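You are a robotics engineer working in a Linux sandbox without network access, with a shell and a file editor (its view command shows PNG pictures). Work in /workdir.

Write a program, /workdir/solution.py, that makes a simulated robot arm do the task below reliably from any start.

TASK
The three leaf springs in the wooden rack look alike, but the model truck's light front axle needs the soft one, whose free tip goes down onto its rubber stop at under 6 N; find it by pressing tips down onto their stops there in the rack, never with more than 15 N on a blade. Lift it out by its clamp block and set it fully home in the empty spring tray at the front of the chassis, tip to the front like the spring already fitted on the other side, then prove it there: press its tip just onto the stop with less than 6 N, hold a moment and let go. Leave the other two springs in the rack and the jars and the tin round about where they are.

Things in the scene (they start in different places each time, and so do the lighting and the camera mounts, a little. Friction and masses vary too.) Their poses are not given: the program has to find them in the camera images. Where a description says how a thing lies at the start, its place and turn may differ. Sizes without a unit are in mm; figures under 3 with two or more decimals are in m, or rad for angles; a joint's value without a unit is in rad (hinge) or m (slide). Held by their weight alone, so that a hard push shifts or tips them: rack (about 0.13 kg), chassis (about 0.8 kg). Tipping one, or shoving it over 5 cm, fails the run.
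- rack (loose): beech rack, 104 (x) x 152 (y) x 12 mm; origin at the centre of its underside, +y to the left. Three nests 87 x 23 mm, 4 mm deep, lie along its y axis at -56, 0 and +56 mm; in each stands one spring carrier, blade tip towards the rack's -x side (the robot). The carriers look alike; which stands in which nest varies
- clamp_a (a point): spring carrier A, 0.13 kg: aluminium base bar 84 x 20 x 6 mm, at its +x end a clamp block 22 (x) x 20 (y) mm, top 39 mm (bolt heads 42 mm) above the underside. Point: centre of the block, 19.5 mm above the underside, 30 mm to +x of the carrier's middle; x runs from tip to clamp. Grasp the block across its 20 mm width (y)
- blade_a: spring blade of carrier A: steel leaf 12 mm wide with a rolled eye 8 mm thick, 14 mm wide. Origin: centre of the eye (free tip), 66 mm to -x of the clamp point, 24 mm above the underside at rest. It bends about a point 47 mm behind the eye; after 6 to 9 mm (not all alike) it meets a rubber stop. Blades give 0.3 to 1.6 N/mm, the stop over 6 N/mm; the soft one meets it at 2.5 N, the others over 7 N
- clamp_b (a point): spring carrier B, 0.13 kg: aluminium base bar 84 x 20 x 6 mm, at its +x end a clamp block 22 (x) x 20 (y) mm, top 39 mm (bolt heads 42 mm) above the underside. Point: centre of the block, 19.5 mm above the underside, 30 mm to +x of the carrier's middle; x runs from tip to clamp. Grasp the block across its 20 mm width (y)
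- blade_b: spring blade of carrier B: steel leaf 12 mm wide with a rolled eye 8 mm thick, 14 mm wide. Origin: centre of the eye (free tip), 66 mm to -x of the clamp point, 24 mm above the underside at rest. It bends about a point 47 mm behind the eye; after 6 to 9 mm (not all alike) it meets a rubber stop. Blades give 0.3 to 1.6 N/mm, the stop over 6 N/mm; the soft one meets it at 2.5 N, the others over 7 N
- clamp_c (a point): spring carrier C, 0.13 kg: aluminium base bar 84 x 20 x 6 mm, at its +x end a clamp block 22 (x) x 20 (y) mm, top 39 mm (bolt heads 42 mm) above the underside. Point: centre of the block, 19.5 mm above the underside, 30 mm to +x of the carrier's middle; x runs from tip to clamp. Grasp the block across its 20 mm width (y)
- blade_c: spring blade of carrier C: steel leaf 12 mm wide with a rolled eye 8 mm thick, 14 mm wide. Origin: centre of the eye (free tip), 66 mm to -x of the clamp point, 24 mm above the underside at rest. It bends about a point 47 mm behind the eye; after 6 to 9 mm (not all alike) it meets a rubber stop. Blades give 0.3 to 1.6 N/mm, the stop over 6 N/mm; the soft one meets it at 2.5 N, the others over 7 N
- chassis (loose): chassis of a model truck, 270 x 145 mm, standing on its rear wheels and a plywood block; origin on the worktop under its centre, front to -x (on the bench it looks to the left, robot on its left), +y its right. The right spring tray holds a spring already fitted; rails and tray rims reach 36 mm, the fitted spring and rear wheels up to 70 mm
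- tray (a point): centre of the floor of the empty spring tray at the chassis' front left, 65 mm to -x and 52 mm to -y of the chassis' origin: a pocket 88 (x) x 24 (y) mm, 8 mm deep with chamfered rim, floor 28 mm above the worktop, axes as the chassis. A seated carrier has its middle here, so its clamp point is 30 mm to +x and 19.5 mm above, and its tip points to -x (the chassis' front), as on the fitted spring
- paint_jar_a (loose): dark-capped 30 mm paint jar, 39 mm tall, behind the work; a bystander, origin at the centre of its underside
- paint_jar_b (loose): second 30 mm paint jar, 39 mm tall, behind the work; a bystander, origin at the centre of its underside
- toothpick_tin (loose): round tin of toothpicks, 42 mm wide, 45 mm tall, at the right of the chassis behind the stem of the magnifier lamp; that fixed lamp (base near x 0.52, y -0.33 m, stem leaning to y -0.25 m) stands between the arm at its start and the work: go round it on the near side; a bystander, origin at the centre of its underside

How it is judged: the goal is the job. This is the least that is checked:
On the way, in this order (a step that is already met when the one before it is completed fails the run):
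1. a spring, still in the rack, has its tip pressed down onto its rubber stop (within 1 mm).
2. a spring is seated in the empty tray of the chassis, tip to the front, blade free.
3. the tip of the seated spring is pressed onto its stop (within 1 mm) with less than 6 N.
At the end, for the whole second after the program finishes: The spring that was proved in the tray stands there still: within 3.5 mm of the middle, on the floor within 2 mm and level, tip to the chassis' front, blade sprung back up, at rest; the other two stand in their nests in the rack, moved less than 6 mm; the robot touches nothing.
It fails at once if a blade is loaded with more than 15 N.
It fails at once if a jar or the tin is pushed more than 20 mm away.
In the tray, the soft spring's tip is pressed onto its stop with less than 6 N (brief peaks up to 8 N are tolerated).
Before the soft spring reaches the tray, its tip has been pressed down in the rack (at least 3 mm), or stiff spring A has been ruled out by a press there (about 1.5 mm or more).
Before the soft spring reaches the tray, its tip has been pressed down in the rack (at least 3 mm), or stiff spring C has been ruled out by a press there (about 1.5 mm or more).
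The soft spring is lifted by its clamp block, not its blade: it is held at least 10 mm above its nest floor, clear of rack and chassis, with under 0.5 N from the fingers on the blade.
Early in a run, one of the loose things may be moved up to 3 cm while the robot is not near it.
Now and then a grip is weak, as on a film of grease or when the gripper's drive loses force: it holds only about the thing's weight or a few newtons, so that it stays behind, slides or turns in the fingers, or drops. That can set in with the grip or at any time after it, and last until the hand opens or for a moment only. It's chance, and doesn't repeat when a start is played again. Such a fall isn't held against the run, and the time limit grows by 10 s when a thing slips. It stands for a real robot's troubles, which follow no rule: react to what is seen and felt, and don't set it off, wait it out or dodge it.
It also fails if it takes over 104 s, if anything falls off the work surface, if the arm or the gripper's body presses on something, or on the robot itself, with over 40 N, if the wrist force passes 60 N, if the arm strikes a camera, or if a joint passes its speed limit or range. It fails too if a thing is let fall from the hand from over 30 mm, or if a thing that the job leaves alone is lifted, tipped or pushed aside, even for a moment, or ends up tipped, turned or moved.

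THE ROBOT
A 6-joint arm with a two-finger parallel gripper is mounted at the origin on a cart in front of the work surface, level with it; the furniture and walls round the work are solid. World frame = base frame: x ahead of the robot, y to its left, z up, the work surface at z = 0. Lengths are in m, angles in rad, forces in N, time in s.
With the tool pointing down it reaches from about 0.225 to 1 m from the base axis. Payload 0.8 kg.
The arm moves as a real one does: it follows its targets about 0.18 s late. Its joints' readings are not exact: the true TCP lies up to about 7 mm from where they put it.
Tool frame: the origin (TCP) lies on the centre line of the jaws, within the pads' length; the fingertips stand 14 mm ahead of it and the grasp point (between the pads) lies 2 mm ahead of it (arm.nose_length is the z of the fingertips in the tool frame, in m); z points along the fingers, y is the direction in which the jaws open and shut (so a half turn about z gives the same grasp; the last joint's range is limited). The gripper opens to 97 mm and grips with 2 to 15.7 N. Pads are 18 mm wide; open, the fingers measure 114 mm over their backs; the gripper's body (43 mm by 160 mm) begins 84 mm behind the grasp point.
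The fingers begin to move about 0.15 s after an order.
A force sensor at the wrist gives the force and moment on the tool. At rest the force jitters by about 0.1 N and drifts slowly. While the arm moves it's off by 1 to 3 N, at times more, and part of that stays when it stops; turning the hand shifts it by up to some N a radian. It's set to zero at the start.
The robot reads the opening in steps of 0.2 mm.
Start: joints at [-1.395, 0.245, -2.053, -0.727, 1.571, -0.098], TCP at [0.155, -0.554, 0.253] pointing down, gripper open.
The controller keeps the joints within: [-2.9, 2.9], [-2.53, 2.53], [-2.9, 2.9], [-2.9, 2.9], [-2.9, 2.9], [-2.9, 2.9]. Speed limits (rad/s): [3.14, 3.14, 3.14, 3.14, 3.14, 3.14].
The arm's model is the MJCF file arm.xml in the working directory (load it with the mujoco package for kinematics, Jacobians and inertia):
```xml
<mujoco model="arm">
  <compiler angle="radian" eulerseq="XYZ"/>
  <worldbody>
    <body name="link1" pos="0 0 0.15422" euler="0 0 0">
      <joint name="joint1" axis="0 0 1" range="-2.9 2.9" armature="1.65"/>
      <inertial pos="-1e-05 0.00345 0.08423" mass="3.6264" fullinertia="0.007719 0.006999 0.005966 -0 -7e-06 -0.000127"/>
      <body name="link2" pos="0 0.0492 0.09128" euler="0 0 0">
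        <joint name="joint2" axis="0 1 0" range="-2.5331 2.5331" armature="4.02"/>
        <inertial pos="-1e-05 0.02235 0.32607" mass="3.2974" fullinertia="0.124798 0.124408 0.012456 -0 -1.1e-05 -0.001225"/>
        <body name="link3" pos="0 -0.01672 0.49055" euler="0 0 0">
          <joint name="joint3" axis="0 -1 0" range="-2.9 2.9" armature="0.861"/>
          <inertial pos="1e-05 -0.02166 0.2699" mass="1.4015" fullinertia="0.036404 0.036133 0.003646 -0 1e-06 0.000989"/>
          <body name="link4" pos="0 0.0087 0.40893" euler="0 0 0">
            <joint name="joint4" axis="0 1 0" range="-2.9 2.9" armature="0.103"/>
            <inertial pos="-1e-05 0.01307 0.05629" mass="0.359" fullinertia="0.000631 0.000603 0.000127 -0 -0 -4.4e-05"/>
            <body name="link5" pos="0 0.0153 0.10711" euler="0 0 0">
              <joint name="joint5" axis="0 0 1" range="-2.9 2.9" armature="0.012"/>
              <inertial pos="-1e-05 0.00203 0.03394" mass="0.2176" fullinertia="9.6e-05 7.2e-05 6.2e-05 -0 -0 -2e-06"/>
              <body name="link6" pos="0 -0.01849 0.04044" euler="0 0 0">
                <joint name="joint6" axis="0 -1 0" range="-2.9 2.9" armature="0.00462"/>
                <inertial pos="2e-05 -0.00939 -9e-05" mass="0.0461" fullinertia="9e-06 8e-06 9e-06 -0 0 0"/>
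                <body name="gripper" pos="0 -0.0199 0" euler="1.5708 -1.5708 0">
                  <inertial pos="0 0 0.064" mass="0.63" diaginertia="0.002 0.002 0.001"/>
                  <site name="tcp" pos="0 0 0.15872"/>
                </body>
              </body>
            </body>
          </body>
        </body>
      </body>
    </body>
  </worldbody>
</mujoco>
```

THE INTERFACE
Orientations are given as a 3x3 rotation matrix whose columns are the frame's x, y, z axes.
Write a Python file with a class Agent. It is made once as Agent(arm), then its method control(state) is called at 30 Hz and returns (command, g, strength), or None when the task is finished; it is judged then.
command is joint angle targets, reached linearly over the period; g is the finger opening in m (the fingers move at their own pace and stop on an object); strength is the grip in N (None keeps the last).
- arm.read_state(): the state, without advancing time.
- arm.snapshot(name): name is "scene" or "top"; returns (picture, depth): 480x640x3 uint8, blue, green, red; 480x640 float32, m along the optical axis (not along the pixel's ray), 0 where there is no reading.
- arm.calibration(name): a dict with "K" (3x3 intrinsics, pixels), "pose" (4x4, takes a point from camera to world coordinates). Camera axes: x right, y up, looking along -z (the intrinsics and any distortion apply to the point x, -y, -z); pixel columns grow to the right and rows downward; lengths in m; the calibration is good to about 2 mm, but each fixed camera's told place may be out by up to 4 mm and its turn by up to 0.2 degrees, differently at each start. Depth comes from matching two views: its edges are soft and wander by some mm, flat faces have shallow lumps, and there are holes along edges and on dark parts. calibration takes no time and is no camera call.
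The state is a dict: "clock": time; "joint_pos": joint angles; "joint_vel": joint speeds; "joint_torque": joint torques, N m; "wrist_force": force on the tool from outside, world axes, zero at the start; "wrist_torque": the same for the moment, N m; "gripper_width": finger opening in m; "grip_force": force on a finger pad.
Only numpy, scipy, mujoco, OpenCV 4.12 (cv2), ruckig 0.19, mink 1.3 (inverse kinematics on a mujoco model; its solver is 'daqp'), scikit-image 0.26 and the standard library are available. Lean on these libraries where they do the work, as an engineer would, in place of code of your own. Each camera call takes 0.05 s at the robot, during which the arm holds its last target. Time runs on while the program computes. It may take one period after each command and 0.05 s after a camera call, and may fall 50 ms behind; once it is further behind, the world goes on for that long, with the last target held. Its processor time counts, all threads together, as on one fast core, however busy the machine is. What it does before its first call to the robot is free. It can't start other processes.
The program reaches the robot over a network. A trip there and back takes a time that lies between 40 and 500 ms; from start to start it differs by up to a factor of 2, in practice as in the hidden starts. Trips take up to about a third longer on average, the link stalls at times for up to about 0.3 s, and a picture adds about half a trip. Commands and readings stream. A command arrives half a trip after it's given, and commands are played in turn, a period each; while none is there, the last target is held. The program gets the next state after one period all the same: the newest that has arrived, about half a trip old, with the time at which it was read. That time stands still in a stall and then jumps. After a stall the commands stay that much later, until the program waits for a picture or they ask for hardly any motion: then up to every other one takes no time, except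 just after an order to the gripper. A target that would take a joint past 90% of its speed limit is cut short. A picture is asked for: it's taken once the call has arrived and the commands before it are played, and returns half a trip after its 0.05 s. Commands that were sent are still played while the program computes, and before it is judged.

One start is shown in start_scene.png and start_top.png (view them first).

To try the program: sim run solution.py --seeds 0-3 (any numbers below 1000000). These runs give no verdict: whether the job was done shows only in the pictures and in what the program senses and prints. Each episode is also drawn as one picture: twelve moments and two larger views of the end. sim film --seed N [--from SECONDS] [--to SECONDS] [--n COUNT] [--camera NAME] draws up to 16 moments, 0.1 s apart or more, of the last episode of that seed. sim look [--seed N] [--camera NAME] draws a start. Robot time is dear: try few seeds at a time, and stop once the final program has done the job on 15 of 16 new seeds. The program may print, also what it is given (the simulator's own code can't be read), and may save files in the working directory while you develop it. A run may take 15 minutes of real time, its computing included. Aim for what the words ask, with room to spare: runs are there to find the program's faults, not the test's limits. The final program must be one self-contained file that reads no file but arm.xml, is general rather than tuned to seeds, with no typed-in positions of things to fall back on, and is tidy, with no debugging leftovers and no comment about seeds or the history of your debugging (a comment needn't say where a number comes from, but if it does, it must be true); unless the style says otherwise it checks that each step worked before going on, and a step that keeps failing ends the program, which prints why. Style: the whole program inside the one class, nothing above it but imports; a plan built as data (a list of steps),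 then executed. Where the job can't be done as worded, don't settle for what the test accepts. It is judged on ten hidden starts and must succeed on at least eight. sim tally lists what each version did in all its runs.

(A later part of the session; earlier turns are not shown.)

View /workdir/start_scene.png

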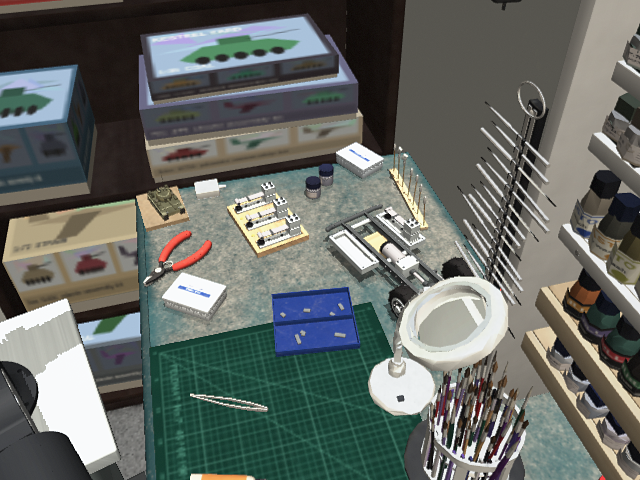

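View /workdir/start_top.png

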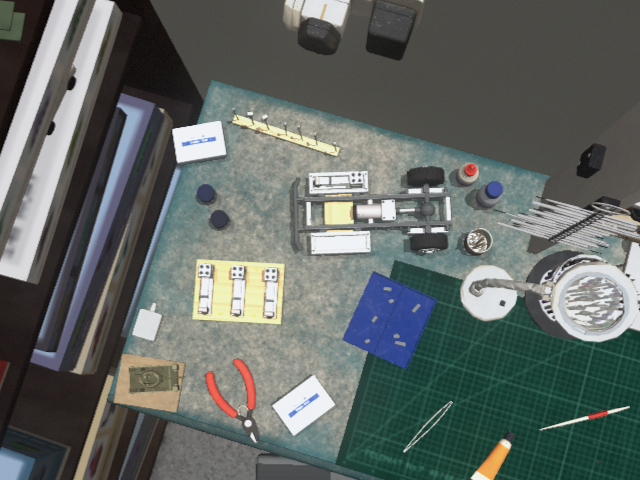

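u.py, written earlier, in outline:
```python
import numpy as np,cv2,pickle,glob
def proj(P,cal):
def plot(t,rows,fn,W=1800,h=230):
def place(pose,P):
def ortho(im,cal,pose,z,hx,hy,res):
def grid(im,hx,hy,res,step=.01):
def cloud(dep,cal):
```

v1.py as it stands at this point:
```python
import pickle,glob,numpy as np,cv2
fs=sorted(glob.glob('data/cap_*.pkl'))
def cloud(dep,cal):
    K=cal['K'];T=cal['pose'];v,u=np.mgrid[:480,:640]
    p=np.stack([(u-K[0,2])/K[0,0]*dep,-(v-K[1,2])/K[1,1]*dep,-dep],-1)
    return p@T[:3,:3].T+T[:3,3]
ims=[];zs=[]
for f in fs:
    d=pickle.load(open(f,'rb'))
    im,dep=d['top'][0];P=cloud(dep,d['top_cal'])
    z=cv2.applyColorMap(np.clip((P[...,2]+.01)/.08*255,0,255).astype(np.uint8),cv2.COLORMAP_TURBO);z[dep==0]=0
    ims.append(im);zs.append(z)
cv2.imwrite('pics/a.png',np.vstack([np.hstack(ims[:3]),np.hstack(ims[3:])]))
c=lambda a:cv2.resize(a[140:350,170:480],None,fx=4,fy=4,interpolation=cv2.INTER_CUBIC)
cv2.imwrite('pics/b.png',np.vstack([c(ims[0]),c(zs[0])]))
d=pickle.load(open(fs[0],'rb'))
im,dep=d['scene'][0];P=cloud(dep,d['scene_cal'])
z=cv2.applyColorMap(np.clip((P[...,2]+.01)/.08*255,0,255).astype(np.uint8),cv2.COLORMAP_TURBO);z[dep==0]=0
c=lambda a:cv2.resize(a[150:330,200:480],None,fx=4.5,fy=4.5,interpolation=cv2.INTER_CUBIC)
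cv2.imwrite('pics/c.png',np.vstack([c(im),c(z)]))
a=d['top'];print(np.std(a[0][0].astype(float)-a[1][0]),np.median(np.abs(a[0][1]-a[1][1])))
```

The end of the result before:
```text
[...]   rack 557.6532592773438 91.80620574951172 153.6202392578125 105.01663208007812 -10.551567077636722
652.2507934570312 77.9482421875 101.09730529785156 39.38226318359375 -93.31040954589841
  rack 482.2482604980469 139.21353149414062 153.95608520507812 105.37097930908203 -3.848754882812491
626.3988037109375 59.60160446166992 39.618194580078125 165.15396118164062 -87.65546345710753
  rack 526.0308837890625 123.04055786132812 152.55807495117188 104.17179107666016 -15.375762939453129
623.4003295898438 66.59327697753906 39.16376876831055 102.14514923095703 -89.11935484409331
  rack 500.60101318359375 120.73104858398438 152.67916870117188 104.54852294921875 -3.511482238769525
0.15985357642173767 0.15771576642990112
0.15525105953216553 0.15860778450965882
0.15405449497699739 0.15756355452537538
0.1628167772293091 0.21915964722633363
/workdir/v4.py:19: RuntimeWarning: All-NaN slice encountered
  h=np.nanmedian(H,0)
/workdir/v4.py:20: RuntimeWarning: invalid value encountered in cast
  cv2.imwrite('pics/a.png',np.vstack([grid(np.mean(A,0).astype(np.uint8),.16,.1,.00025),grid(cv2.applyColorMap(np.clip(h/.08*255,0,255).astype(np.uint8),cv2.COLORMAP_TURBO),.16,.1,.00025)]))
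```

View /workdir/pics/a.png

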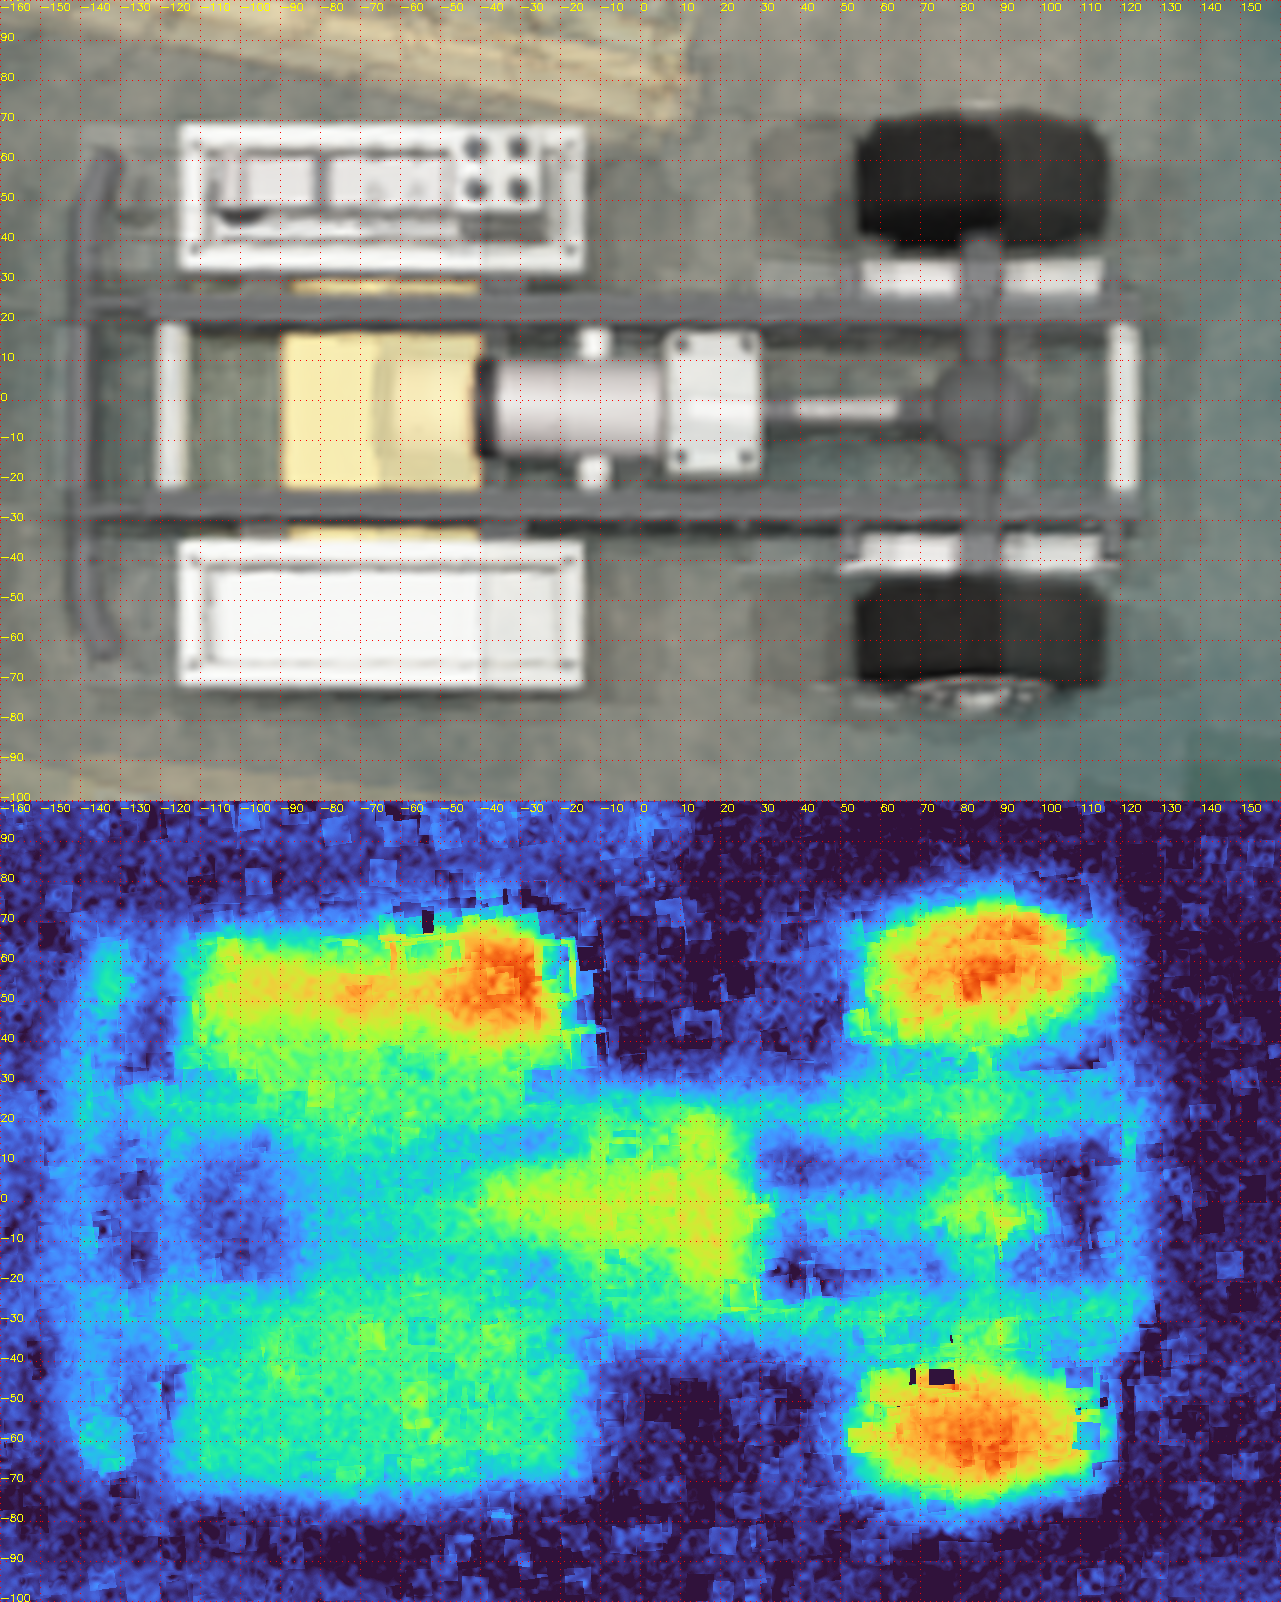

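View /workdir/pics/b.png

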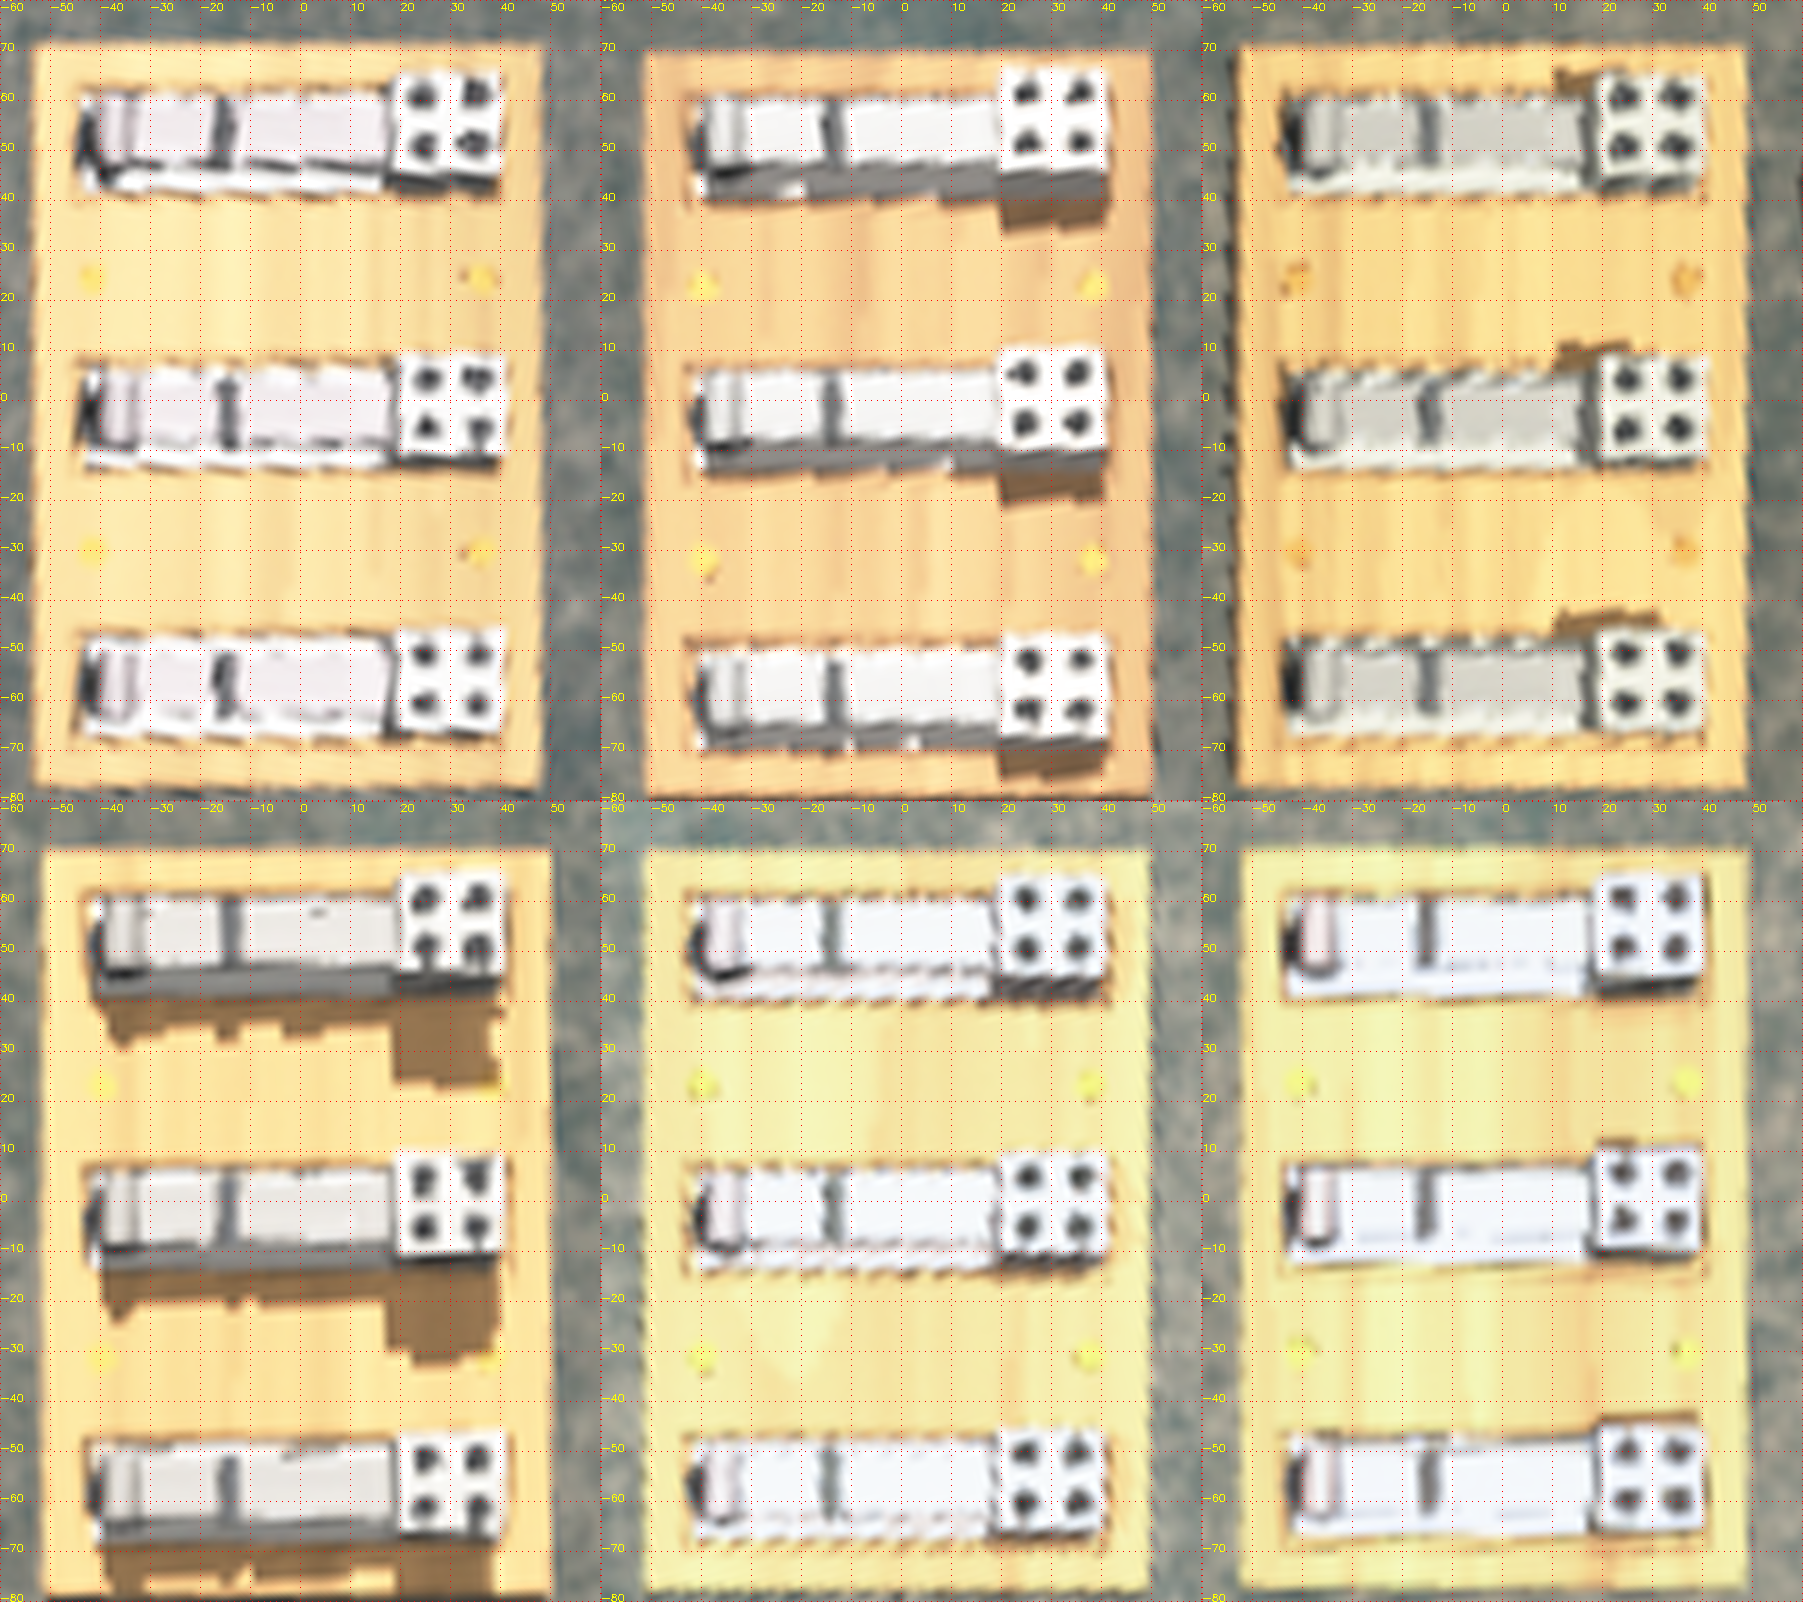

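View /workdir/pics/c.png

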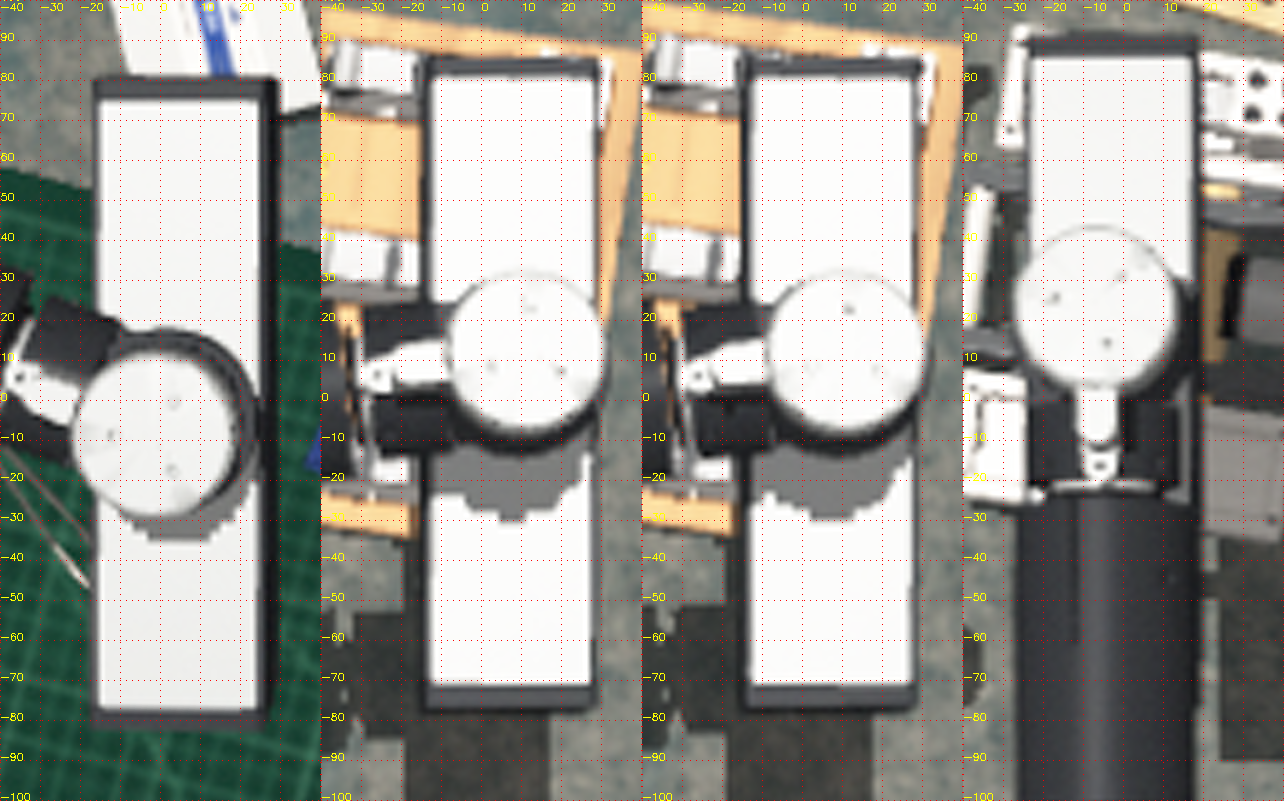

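```bash
cd /workdir; cat > core.py <<'E'
import cv2
import mink
import mujoco
import numpy as np
import ruckig
from scipy import ndimage, optimize


class Agent:
    DT = 1 / 30
    MM = 1e-3

    # Rough top views, in mm: x from, x to, y from, y to, height, brightness.
    RACK_VIEW = [(-52, 52, -76, 76, 12, .6)] + [
        part for y in (-56, 0, 56) for part in
        ((-42, 19, y - 8, y + 8, 33, 1.), (19, 41, y - 10, y + 10, 47, .8))]
    CHASSIS_VIEW = [
        (-140, 125, -28, -20, 36, 0.), (-140, 125, 20, 28, 36, 0.), (-142, -134, -62, 62, 30, 0.),
        (-90, -40, -20, 20, 28, .7), (-38, 30, -14, 14, 48, .8),
        (-115, -15, -70, -34, 33, 1.), (-115, -15, 34, 70, 36, .9), (-105, -24, 43, 61, 60, .8),
        (55, 117, -72, -42, 62, -.6), (55, 117, 42, 72, 62, -.6)]
    PLATE_SIZE = (.0395, .150)
    PLATE_HEIGHT = .150

    def __init__(self, arm):
        self.arm = arm
        self.model = mujoco.MjModel.from_xml_path("arm.xml")
        self.data = mujoco.MjData(self.model)
        self.ik_config = mink.Configuration(self.model)
        self.ik_task = mink.FrameTask("tcp", "site", position_cost=1., orientation_cost=1.)
        self.cameras = {name: arm.calibration(name) for name in ("top", "scene")}
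        self.state = arm.read_state()
        self.joints = np.array(self.state["joint_pos"])
        self.bias = np.zeros(4)
        self.opening, self.strength = 0., 15.7
        self.stale = 0
        self.runner = self.execute()

    def control(self, state):
        self.stale = self.stale + 1 if state["clock"] <= self.state["clock"] else 0
        self.state = state
        try:
            next(self.runner)
        except StopIteration:
            return None
        return self.joints.copy(), self.opening, self.strength

    # motion
    def forward(self, joints):
        self.data.qpos[:] = joints
        mujoco.mj_kinematics(self.model, self.data)
        axes = self.data.site("tcp").xmat.reshape(3, 3)
        position = self.data.site("tcp").xpos + self.arm.nose_length * axes[:, 2]
        return np.append(position, np.arctan2(axes[1, 0], axes[0, 0])) + self.bias

    def inverse(self, pose):
        x, y, z, yaw = pose - self.bias
        rotation = mink.SO3.from_z_radians(yaw) @ mink.SO3.from_x_radians(np.pi)
        self.ik_task.set_target(mink.SE3.from_rotation_and_translation(
            rotation, np.array([x, y, z + self.arm.nose_length])))
        self.ik_config.update(self.joints)
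        for _ in range(3):
            step = mink.solve_ik(self.ik_config, [self.ik_task], 1., "daqp", damping=1e-8)
            self.ik_config.integrate_inplace(step, 1.)
        return self.ik_config.q.copy()

    def hand(self):
        return self.forward(self.state["joint_pos"])

    def target(self):
        return self.forward(self.joints)

    def move(self, goal, speed=.35, acceleration=.8):
        request = ruckig.InputParameter(4)
        request.current_position, request.target_position = list(self.target()), list(goal)
        request.max_velocity = [speed] * 3 + [1.6]
        request.max_acceleration = [acceleration] * 3 + [4.]
        request.max_jerk = [8 * acceleration] * 3 + [30.]
        request.synchronization = ruckig.Synchronization.Phase
        path = ruckig.Trajectory(4)
        ruckig.Ruckig(4).calculate(request, path)
        for t in np.arange(self.DT, path.duration + self.DT, self.DT):
            self.joints = self.inverse(np.array(path.at_time(min(t, path.duration))[0]))
            yield

    def wait(self, seconds):
        for _ in range(round(seconds / self.DT)):
            yield

    def settle(self):
        recent = []
        for _ in range(60):
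            yield
            if not self.stale:
                recent = recent[-3:] + [self.hand()]
                near = np.abs(self.hand() - self.target()) < [.0012, .0012, .0012, .005]
                if len(recent) == 4 and near.all() and np.ptp(recent, axis=0)[:3].max() < .00015:
                    return

    # vision
    @staticmethod
    def place(pose, points):
        """Points of a level thing with pose (x, y, z, yaw), in the world."""
        c, s = np.cos(pose[3]), np.sin(pose[3])
        return np.asarray(points) @ np.array([[c, s, 0], [-s, c, 0], [0, 0, 1]]) + pose[:3]

    def shifted(self, pose, x=0., y=0., z=0.):
        return np.append(self.place(pose, [x, y, z]), pose[3])

    def project(self, points, camera="top"):
        K, pose = self.cameras[camera]["K"], self.cameras[camera]["pose"]
        local = (points - pose[:3, 3]) @ pose[:3, :3] * [1, -1, -1]
        return local[..., :2] / local[..., 2:] * [K[0, 0], K[1, 1]] + K[:2, 2]

    def sample(self, image, points, camera="top"):
        pixels = self.project(points, camera)
        return ndimage.map_coordinates(image, [pixels[..., 1], pixels[..., 0]], order=1, mode="nearest")

    def look(self, camera="top"):
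        picture, depth = self.arm.snapshot(camera)
        self.state = self.arm.read_state()
        return self.channels(picture, depth, camera)

    def channels(self, picture, depth, camera="top"):
        K, pose = self.cameras[camera]["K"], self.cameras[camera]["pose"]
        rows, columns = np.ogrid[:depth.shape[0], :depth.shape[1]]
        holes = depth == 0
        depth = np.where(holes, cv2.dilate(depth, np.ones((7, 7))), depth)
        drop = pose[2, 0] * (columns - K[0, 2]) / K[0, 0] - pose[2, 1] * (rows - K[1, 2]) / K[1, 1] - pose[2, 2]
        picture = picture.astype(np.float32)
        return {"grey": picture.mean(axis=2),
                "wood": (picture[..., 2] - picture[..., 0]) / (picture[..., 2] + picture[..., 0] + 20) * 500,
                "height": (pose[2, 3] + depth * drop).astype(np.float32)}

    def search(self, view, parts, level, yaws):
        """Rough pose and match score of a thing anywhere on the bench, from heights and brightness."""
        cell = .003
        xs, ys = np.arange(.2, .95, cell), np.arange(-.4, .45, cell)
        grid = np.stack(np.broadcast_arrays(xs[None], ys[:, None], level), axis=-1)
        maps = [np.clip(self.sample(view["height"], grid), -.01, .08), self.sample(view["grey"], grid)]
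        reach = np.abs(np.array(parts)[:, :4]).max() * self.MM + .03
        half = int(reach / cell)
        u, v = np.meshgrid(*[np.arange(-half, half + 1) * cell / self.MM] * 2)
        best = (-1, None)
        for yaw in yaws:
            x, y = np.cos(yaw) * u + np.sin(yaw) * v, np.cos(yaw) * v - np.sin(yaw) * u
            template = np.zeros(u.shape + (2,), np.float32)
            for x0, x1, y0, y1, *looks in parts:
                template[(x >= x0) & (x <= x1) & (y >= y0) & (y <= y1)] = looks
            score = sum(cv2.matchTemplate(maps[i], cv2.GaussianBlur(template[..., i], None, blur),
                                          cv2.TM_CCOEFF_NORMED) for i, blur in enumerate((1.5, .7))) / 2
            _, peak, _, (column, row) = cv2.minMaxLoc(score)
            if peak > best[0]:
                best = (peak, np.array([xs[column + half], ys[row + half], 0., yaw]))
        return best[1], best[0]

    @staticmethod
    def outline(centre, length, width):
        """Points on a level rectangle's sides and their outward normals."""
        points, normals = [], []
        for normal, across, along in (([1, 0, 0], length, width), ([-1, 0, 0], length, width),
                                      ([0, 1, 0], width, length), ([0, -1, 0], width, length)):
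            for s in np.linspace(-along / 2 + .003, along / 2 - .003, int(along / .002)):
                points.append(np.add(centre, np.multiply(normal, across / 2)) + s * np.cross([0, 0, 1], normal))
                normals.append(normal)
        return np.array(points), np.array(normals, float)

    def fit_edges(self, image, pose, points, normals, reach, turn, camera="top"):
        """Pose at which the given edges, bright inside, lie on the image's, and the share of them found."""
        step = .00025
        offsets = np.arange(-1.5 * reach - .006, 1.5 * reach + .006, step)
        rows = np.arange(len(points))
        levers = np.column_stack([normals[:, :2], points[:, 0] * normals[:, 1] - points[:, 1] * normals[:, 0]])

        def contrast(at):
            profile = self.sample(image, self.place(at, points[:, None] + offsets[:, None] * normals[:, None]), camera)
            return -ndimage.gaussian_filter1d(profile, 3, axis=1, order=1) * (.003 / step)

        def moved(at, change):
            return self.shifted(at, change[0], change[1]) + [0, 0, 0, change[2]]

        slides = np.arange(-reach, reach + 1e-6, .001)
        turns = np.linspace(-turn, turn, 1 + 2 * round(turn / .012))
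        trials = np.stack(np.meshgrid(slides, slides, turns), axis=-1).reshape(-1, 3)
        columns = np.clip(((trials @ levers.T - offsets[0]) / step).round().astype(int), 0, len(offsets) - 1)
        pose = moved(pose, trials[np.tanh(contrast(pose) / 100)[rows, columns].sum(axis=1).argmax()])
        offsets = np.arange(-.0045, .0046, step)
        window = slice(10, -10)
        for _ in range(3):
            strength = contrast(pose)[:, window]
            peak = strength.argmax(axis=1)
            gaps = offsets[window][peak]
            found = (strength[rows, peak] > 25) & (peak > 0) & (peak < strength.shape[1] - 1)
            if found.sum() < 10:
                return pose, 0.
            used = levers[found] * [1, 1, turn > 0]
            change = optimize.least_squares(lambda c: (used @ c - gaps[found]) / self.MM, np.zeros(3),
                                            lambda c: used / self.MM, loss="soft_l1", f_scale=.4).x
            pose = moved(pose, change)
        self.dbg = (gaps, found, normals)
        return pose, np.mean(found & (np.abs(gaps) < .001))

    def fit_rack(self, view, pose):
        return self.fit_edges(view["wood"], pose, *self.outline([0, 0, .012], .104, .152), .008, .06)

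    def fit_chassis(self, view, pose):
        rims = [self.outline([-.065, y, .036], .100, .036) for y in (-.052, .052)]
        return self.fit_edges(view["grey"], pose, *map(np.vstack, zip(*rims)), .008, .06)

    def fit_plate(self, view, pose, reach, turn):
        points, normals = self.outline([0, 0, self.PLATE_HEIGHT + self.arm.nose_length], *self.PLATE_SIZE)
        outward = pose[:2] / np.linalg.norm(pose[:2])
        spread = (self.place(pose, points) - pose[:3])[:, :2]
        clear = (spread @ outward > .045) | (np.abs(spread @ [-outward[1], outward[0]]) > .04)
        return self.fit_edges(view["grey"], pose, points[clear], normals[clear], reach, turn)

    def fit_bolts(self, view, pose, reach=.004, camera="top"):
        """Carrier pose, yaw kept, at which its four dark bolt heads match the image, and the match score."""
        x, y = (a.ravel() for a in np.meshgrid(np.arange(-9, 9.1), np.arange(-8, 8.1)))
        pattern = -np.exp(-((np.abs(x) - 5.4) ** 2 + (np.abs(y) - 5.) ** 2) / 7.)
        pattern = (pattern - pattern.mean()) / np.linalg.norm(pattern - pattern.mean())
        points = np.column_stack([x + 30, y, np.full(len(x), 41)]) * self.MM

        def match(slides):
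            slid = points + np.pad(np.atleast_2d(slides), ((0, 0), (0, 1)))[:, None]
            patch = self.sample(view["grey"], self.place(pose, slid), camera)
            patch -= patch.mean(axis=1, keepdims=True)
            return patch @ pattern / (np.linalg.norm(patch, axis=1) + 1e-6)

        best = np.zeros(2)
        for span, step in ((reach, .001), (.001, .0002)):
            line = np.arange(-span, span + 1e-6, step)
            trials = best + np.stack(np.meshgrid(line, line), axis=-1).reshape(-1, 2)
            scores = match(trials)
            best = trials[scores.argmax()]
        return self.shifted(pose, *best), scores.max()
E
cat > v5.py <<'E'
from u import *
import core,time
np.set_printoptions(precision=2,suppress=True,linewidth=200)
class Arm:
    nose_length=.014
    def __init__(s,c):s.c=c
    def calibration(s,n):return s.c[n]
    def read_state(s):return dict(joint_pos=np.zeros(6),clock=0)
core.Agent.execute=lambda s:None
S=np.array([1e3,1e3,1e3,57.3])
def sides(a):
    g,f,n=a.dbg;return np.array([np.median(g[f&(n@k>.5)])*1e3 for k in np.array([[1,0,0],[-1,0,0],[0,1,0],[0,-1,0]])])
if __name__=='__main__':
  for f in sorted(glob.glob('data/cap_*')):
    d=pickle.load(open(f,'rb'));a=core.Agent(Arm({c:d[c+'_cal'] for c in('top','scene')}))
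    t=time.time();v=a.channels(*d['top'][0]);r,s=a.search(v,a.RACK_VIEW,.025,np.radians(np.arange(-45,46,4)));t1=time.time()
    r2,s2=a.fit_rack(v,r);print('rack',r*S,s,r2*S,s2,sides(a),t1-t,time.time()-t1)
    for y in(-.056,0,.056):
        c0=a.shifted(r2,0,y,.008);c,s=a.fit_bolts(v,c0);print('   ',(c-c0)*S,s)
    r,s=a.search(v,a.CHASSIS_VIEW,.036,np.radians(np.arange(-135,-44,4)));r2,s2=a.fit_chassis(v,r);print('chas',r*S,s,r2*S,s2,sides(a))
    c0=a.shifted(r2,-.065,.052,.028);c,s=a.fit_bolts(v,c0);print('   ',(c-c0)*S,s)
  for f in sorted(glob.glob('data/t1_*')):
    d=pickle.load(open(f,'rb'));a=core.Agent(Arm(d['cal']))
    for p in d['pics']:
        h=a.forward(p['st']['joint_pos']);r,s=a.fit_plate(a.channels(*p['top']),h,.016,.012 if h[3]>-1 else 0);print('plate',(r-h)*S,s,sides(a))
        vs=a.channels(*p['scene'],'scene');best=[]
        pts,n=a.outline([0,0,0],*a.PLATE_SIZE);k=np.abs(pts[:,1])>.03
        for z in np.arange(.135,.165,.001):
            q=r+[0,0,z+.014,0];r3,s=a.fit_edges(vs['grey'],q,pts[k],n[k],.012,0,'scene');best.append((np.linalg.norm(r3-q)*1e3,z*1e3,s))
        print('     h',np.array(min(best)))
E
python v5.py 2>&1 | grep -v -i warn
```

```text
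  return _methods._mean(a, axis=axis, dtype=dtype,
  ret = ret.dtype.type(ret / rcount)
rack [536. 116.   0.   7.] 0.7912133932113647 [537.47 116.33   0.     8.17] 0.47265625 [0.88 0.75 1.5  0.5 ] 0.06777191162109375 0.03468155860900879
    [0.14 0.42 0.   0.  ] 0.9806677880234165
    [ 0.85 -0.28  0.    0.  ] 0.9429040782932848
    [-0.03  0.2   0.    0.  ] 0.9344945305709655
chas [692.    11.     0.   -99.01] 0.5304825305938721 [693.67  10.23   0.   -98.58] 0.875 [0.75 0.5  0.25 0.25]
    [-0.26 -0.37  0.    0.  ] 0.9739757851423269
rack [497. 179.   0.  -9.] 0.8222450613975525 [495.81 175.52   0.    -8.07] 0.69921875 [0.5  0.5  1.75 0.25] 0.06236100196838379 0.030888795852661133
    [0.82 0.09 0.   0.  ] 0.9580171351536564
    [0.42 1.56 0.   0.  ] 0.9736499933277937
    [1.04 1.67 0.   0.  ] 0.9714503494324985
chas [686.    14.     0.   -99.01] 0.625688910484314 [687.63  15.29   0.   -98.35] 0.7647058823529411 [0.75 0.75 0.5  0.5 ]
    [-0.28 -0.56  0.    0.  ] 0.9685328917704605
rack [557.  92.   0.  -9.] 0.6720603704452515 [557.51  91.71   0.   -10.58] 0.55859375 [0.75 0.75 0.75 0.75] 0.05983543395996094 0.024755477905273438
    [0.31 0.55 0.   0.  ] 0.9752921286391705
    [ 0.28 -0.66  0.    0.  ] 0.9658631338575462
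    [-0.23 -0.16  0.    0.  ] 0.9506236171952452
chas [695.     8.     0.   -95.01] 0.4451402425765991 [696.92   6.91   0.   -94.31] 0.9044117647058824 [0.25 0.25 0.25 0.25]
    [-0.61 -0.15  0.    0.  ] 0.9639982305716989
rack [482. 140.   0.  -5.] 0.792443037033081 [482.24 140.15   0.    -3.84] 0.5 [0.88 0.75 0.5  1.75] 0.05962514877319336 0.025944232940673828
    [ 0.11 -1.41  0.    0.  ] 0.9544930555416785
    [-0.09 -1.4   0.    0.  ] 0.9355068166149598
    [ 0.31 -1.42  0.    0.  ] 0.9315426742472489
chas [698.    11.     0.   -95.01] 0.5886536240577698 [699.16  10.22   0.   -93.45] 0.8382352941176471 [0.75 0.5  0.5  0.25]
    [-0.25 -0.79  0.    0.  ] 0.9452332546957228
rack [524. 122.   0. -17.] 0.697172999382019 [525.93 123.1    0.   -15.44] 0.875 [0.5  0.5  0.75 0.75] 0.060120582580566406 0.03094482421875
    [0.35 0.53 0.   0.  ] 0.9763339470290526
    [ 0.72 -0.41  0.    0.  ] 0.9771631841123499
    [ 0.28 -0.49  0.    0.  ] 0.9761075519150783
chas [677.    23.     0.   -87.01] 0.5440446734428406 [678.22  22.14   0.   -87.94] 0.9080882352941176 [0.5  0.25 0.25 0.25]
    [-0.59 -0.42  0.    0.  ] 0.9727500002966439
rack [500. 122.   0.  -1.] 0.8405570983886719 [500.54 120.87   0.    -3.56] 0.88671875 [0.5  0.5  0.75 0.5 ] 0.05984973907470703 0.022220134735107422
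    [0.26 0.99 0.   0.  ] 0.9583164341103348
    [-0.35  0.82  0.    0.  ] 0.973332920658555
    [-0.62 -0.36  0.    0.  ] 0.9781416956457252
chas [674.     2.     0.   -91.01] 0.595219075679779 [673.83   1.67   0.   -90.2 ] 0.8860294117647058 [0.25 0.25 0.25 0.  ]
    [-0.4  0.   0.   0. ] 0.9722951921399192
plate [ 5.13 -0.15  0.   -0.24] 1.0 [-0.25 -0.25  0.25  0.25]
     h [  2.92 164.     0.57]
plate [ 6.92  3.86  0.   -0.31] 1.0 [0.   0.   0.25 0.25]
     h [  2.76 163.     0.48]
plate [ 7.08  3.97  0.   -0.04] 1.0 [0.   0.   0.25 0.25]
     h [  2.87 162.     0.51]
plate [8.34 2.45 0.   0.  ] 1.0 [ 0.  0.  0. nan]
     h [  3.58 163.     0.87]
plate [8.46 2.47 0.   0.  ] 1.0 [ 0.  0.  0. nan]
     h [  3.73 163.     0.86]
plate [ 0.37  3.34  0.   -0.08] 1.0 [0. 0. 0. 0.]
     h [  5.29 160.     0.56]
plate [ 1.35  7.5   0.   -0.24] 1.0 [-0.25 -0.25  0.    0.  ]
     h [  5.26 158.     0.51]
plate [ 1.6   7.45  0.   -0.16] 1.0 [-0.25 -0.25  0.    0.  ]
     h [  5.1 158.    0.5]
plate [2.59 6.63 0.   0.  ] 1.0 [0.25 0.25 0.    nan]
     h [  3.34 135.     0.13]
plate [2.59 6.64 0.   0.  ] 1.0 [0.25 0.25 0.    nan]
     h [  3.39 135.     0.13]
```

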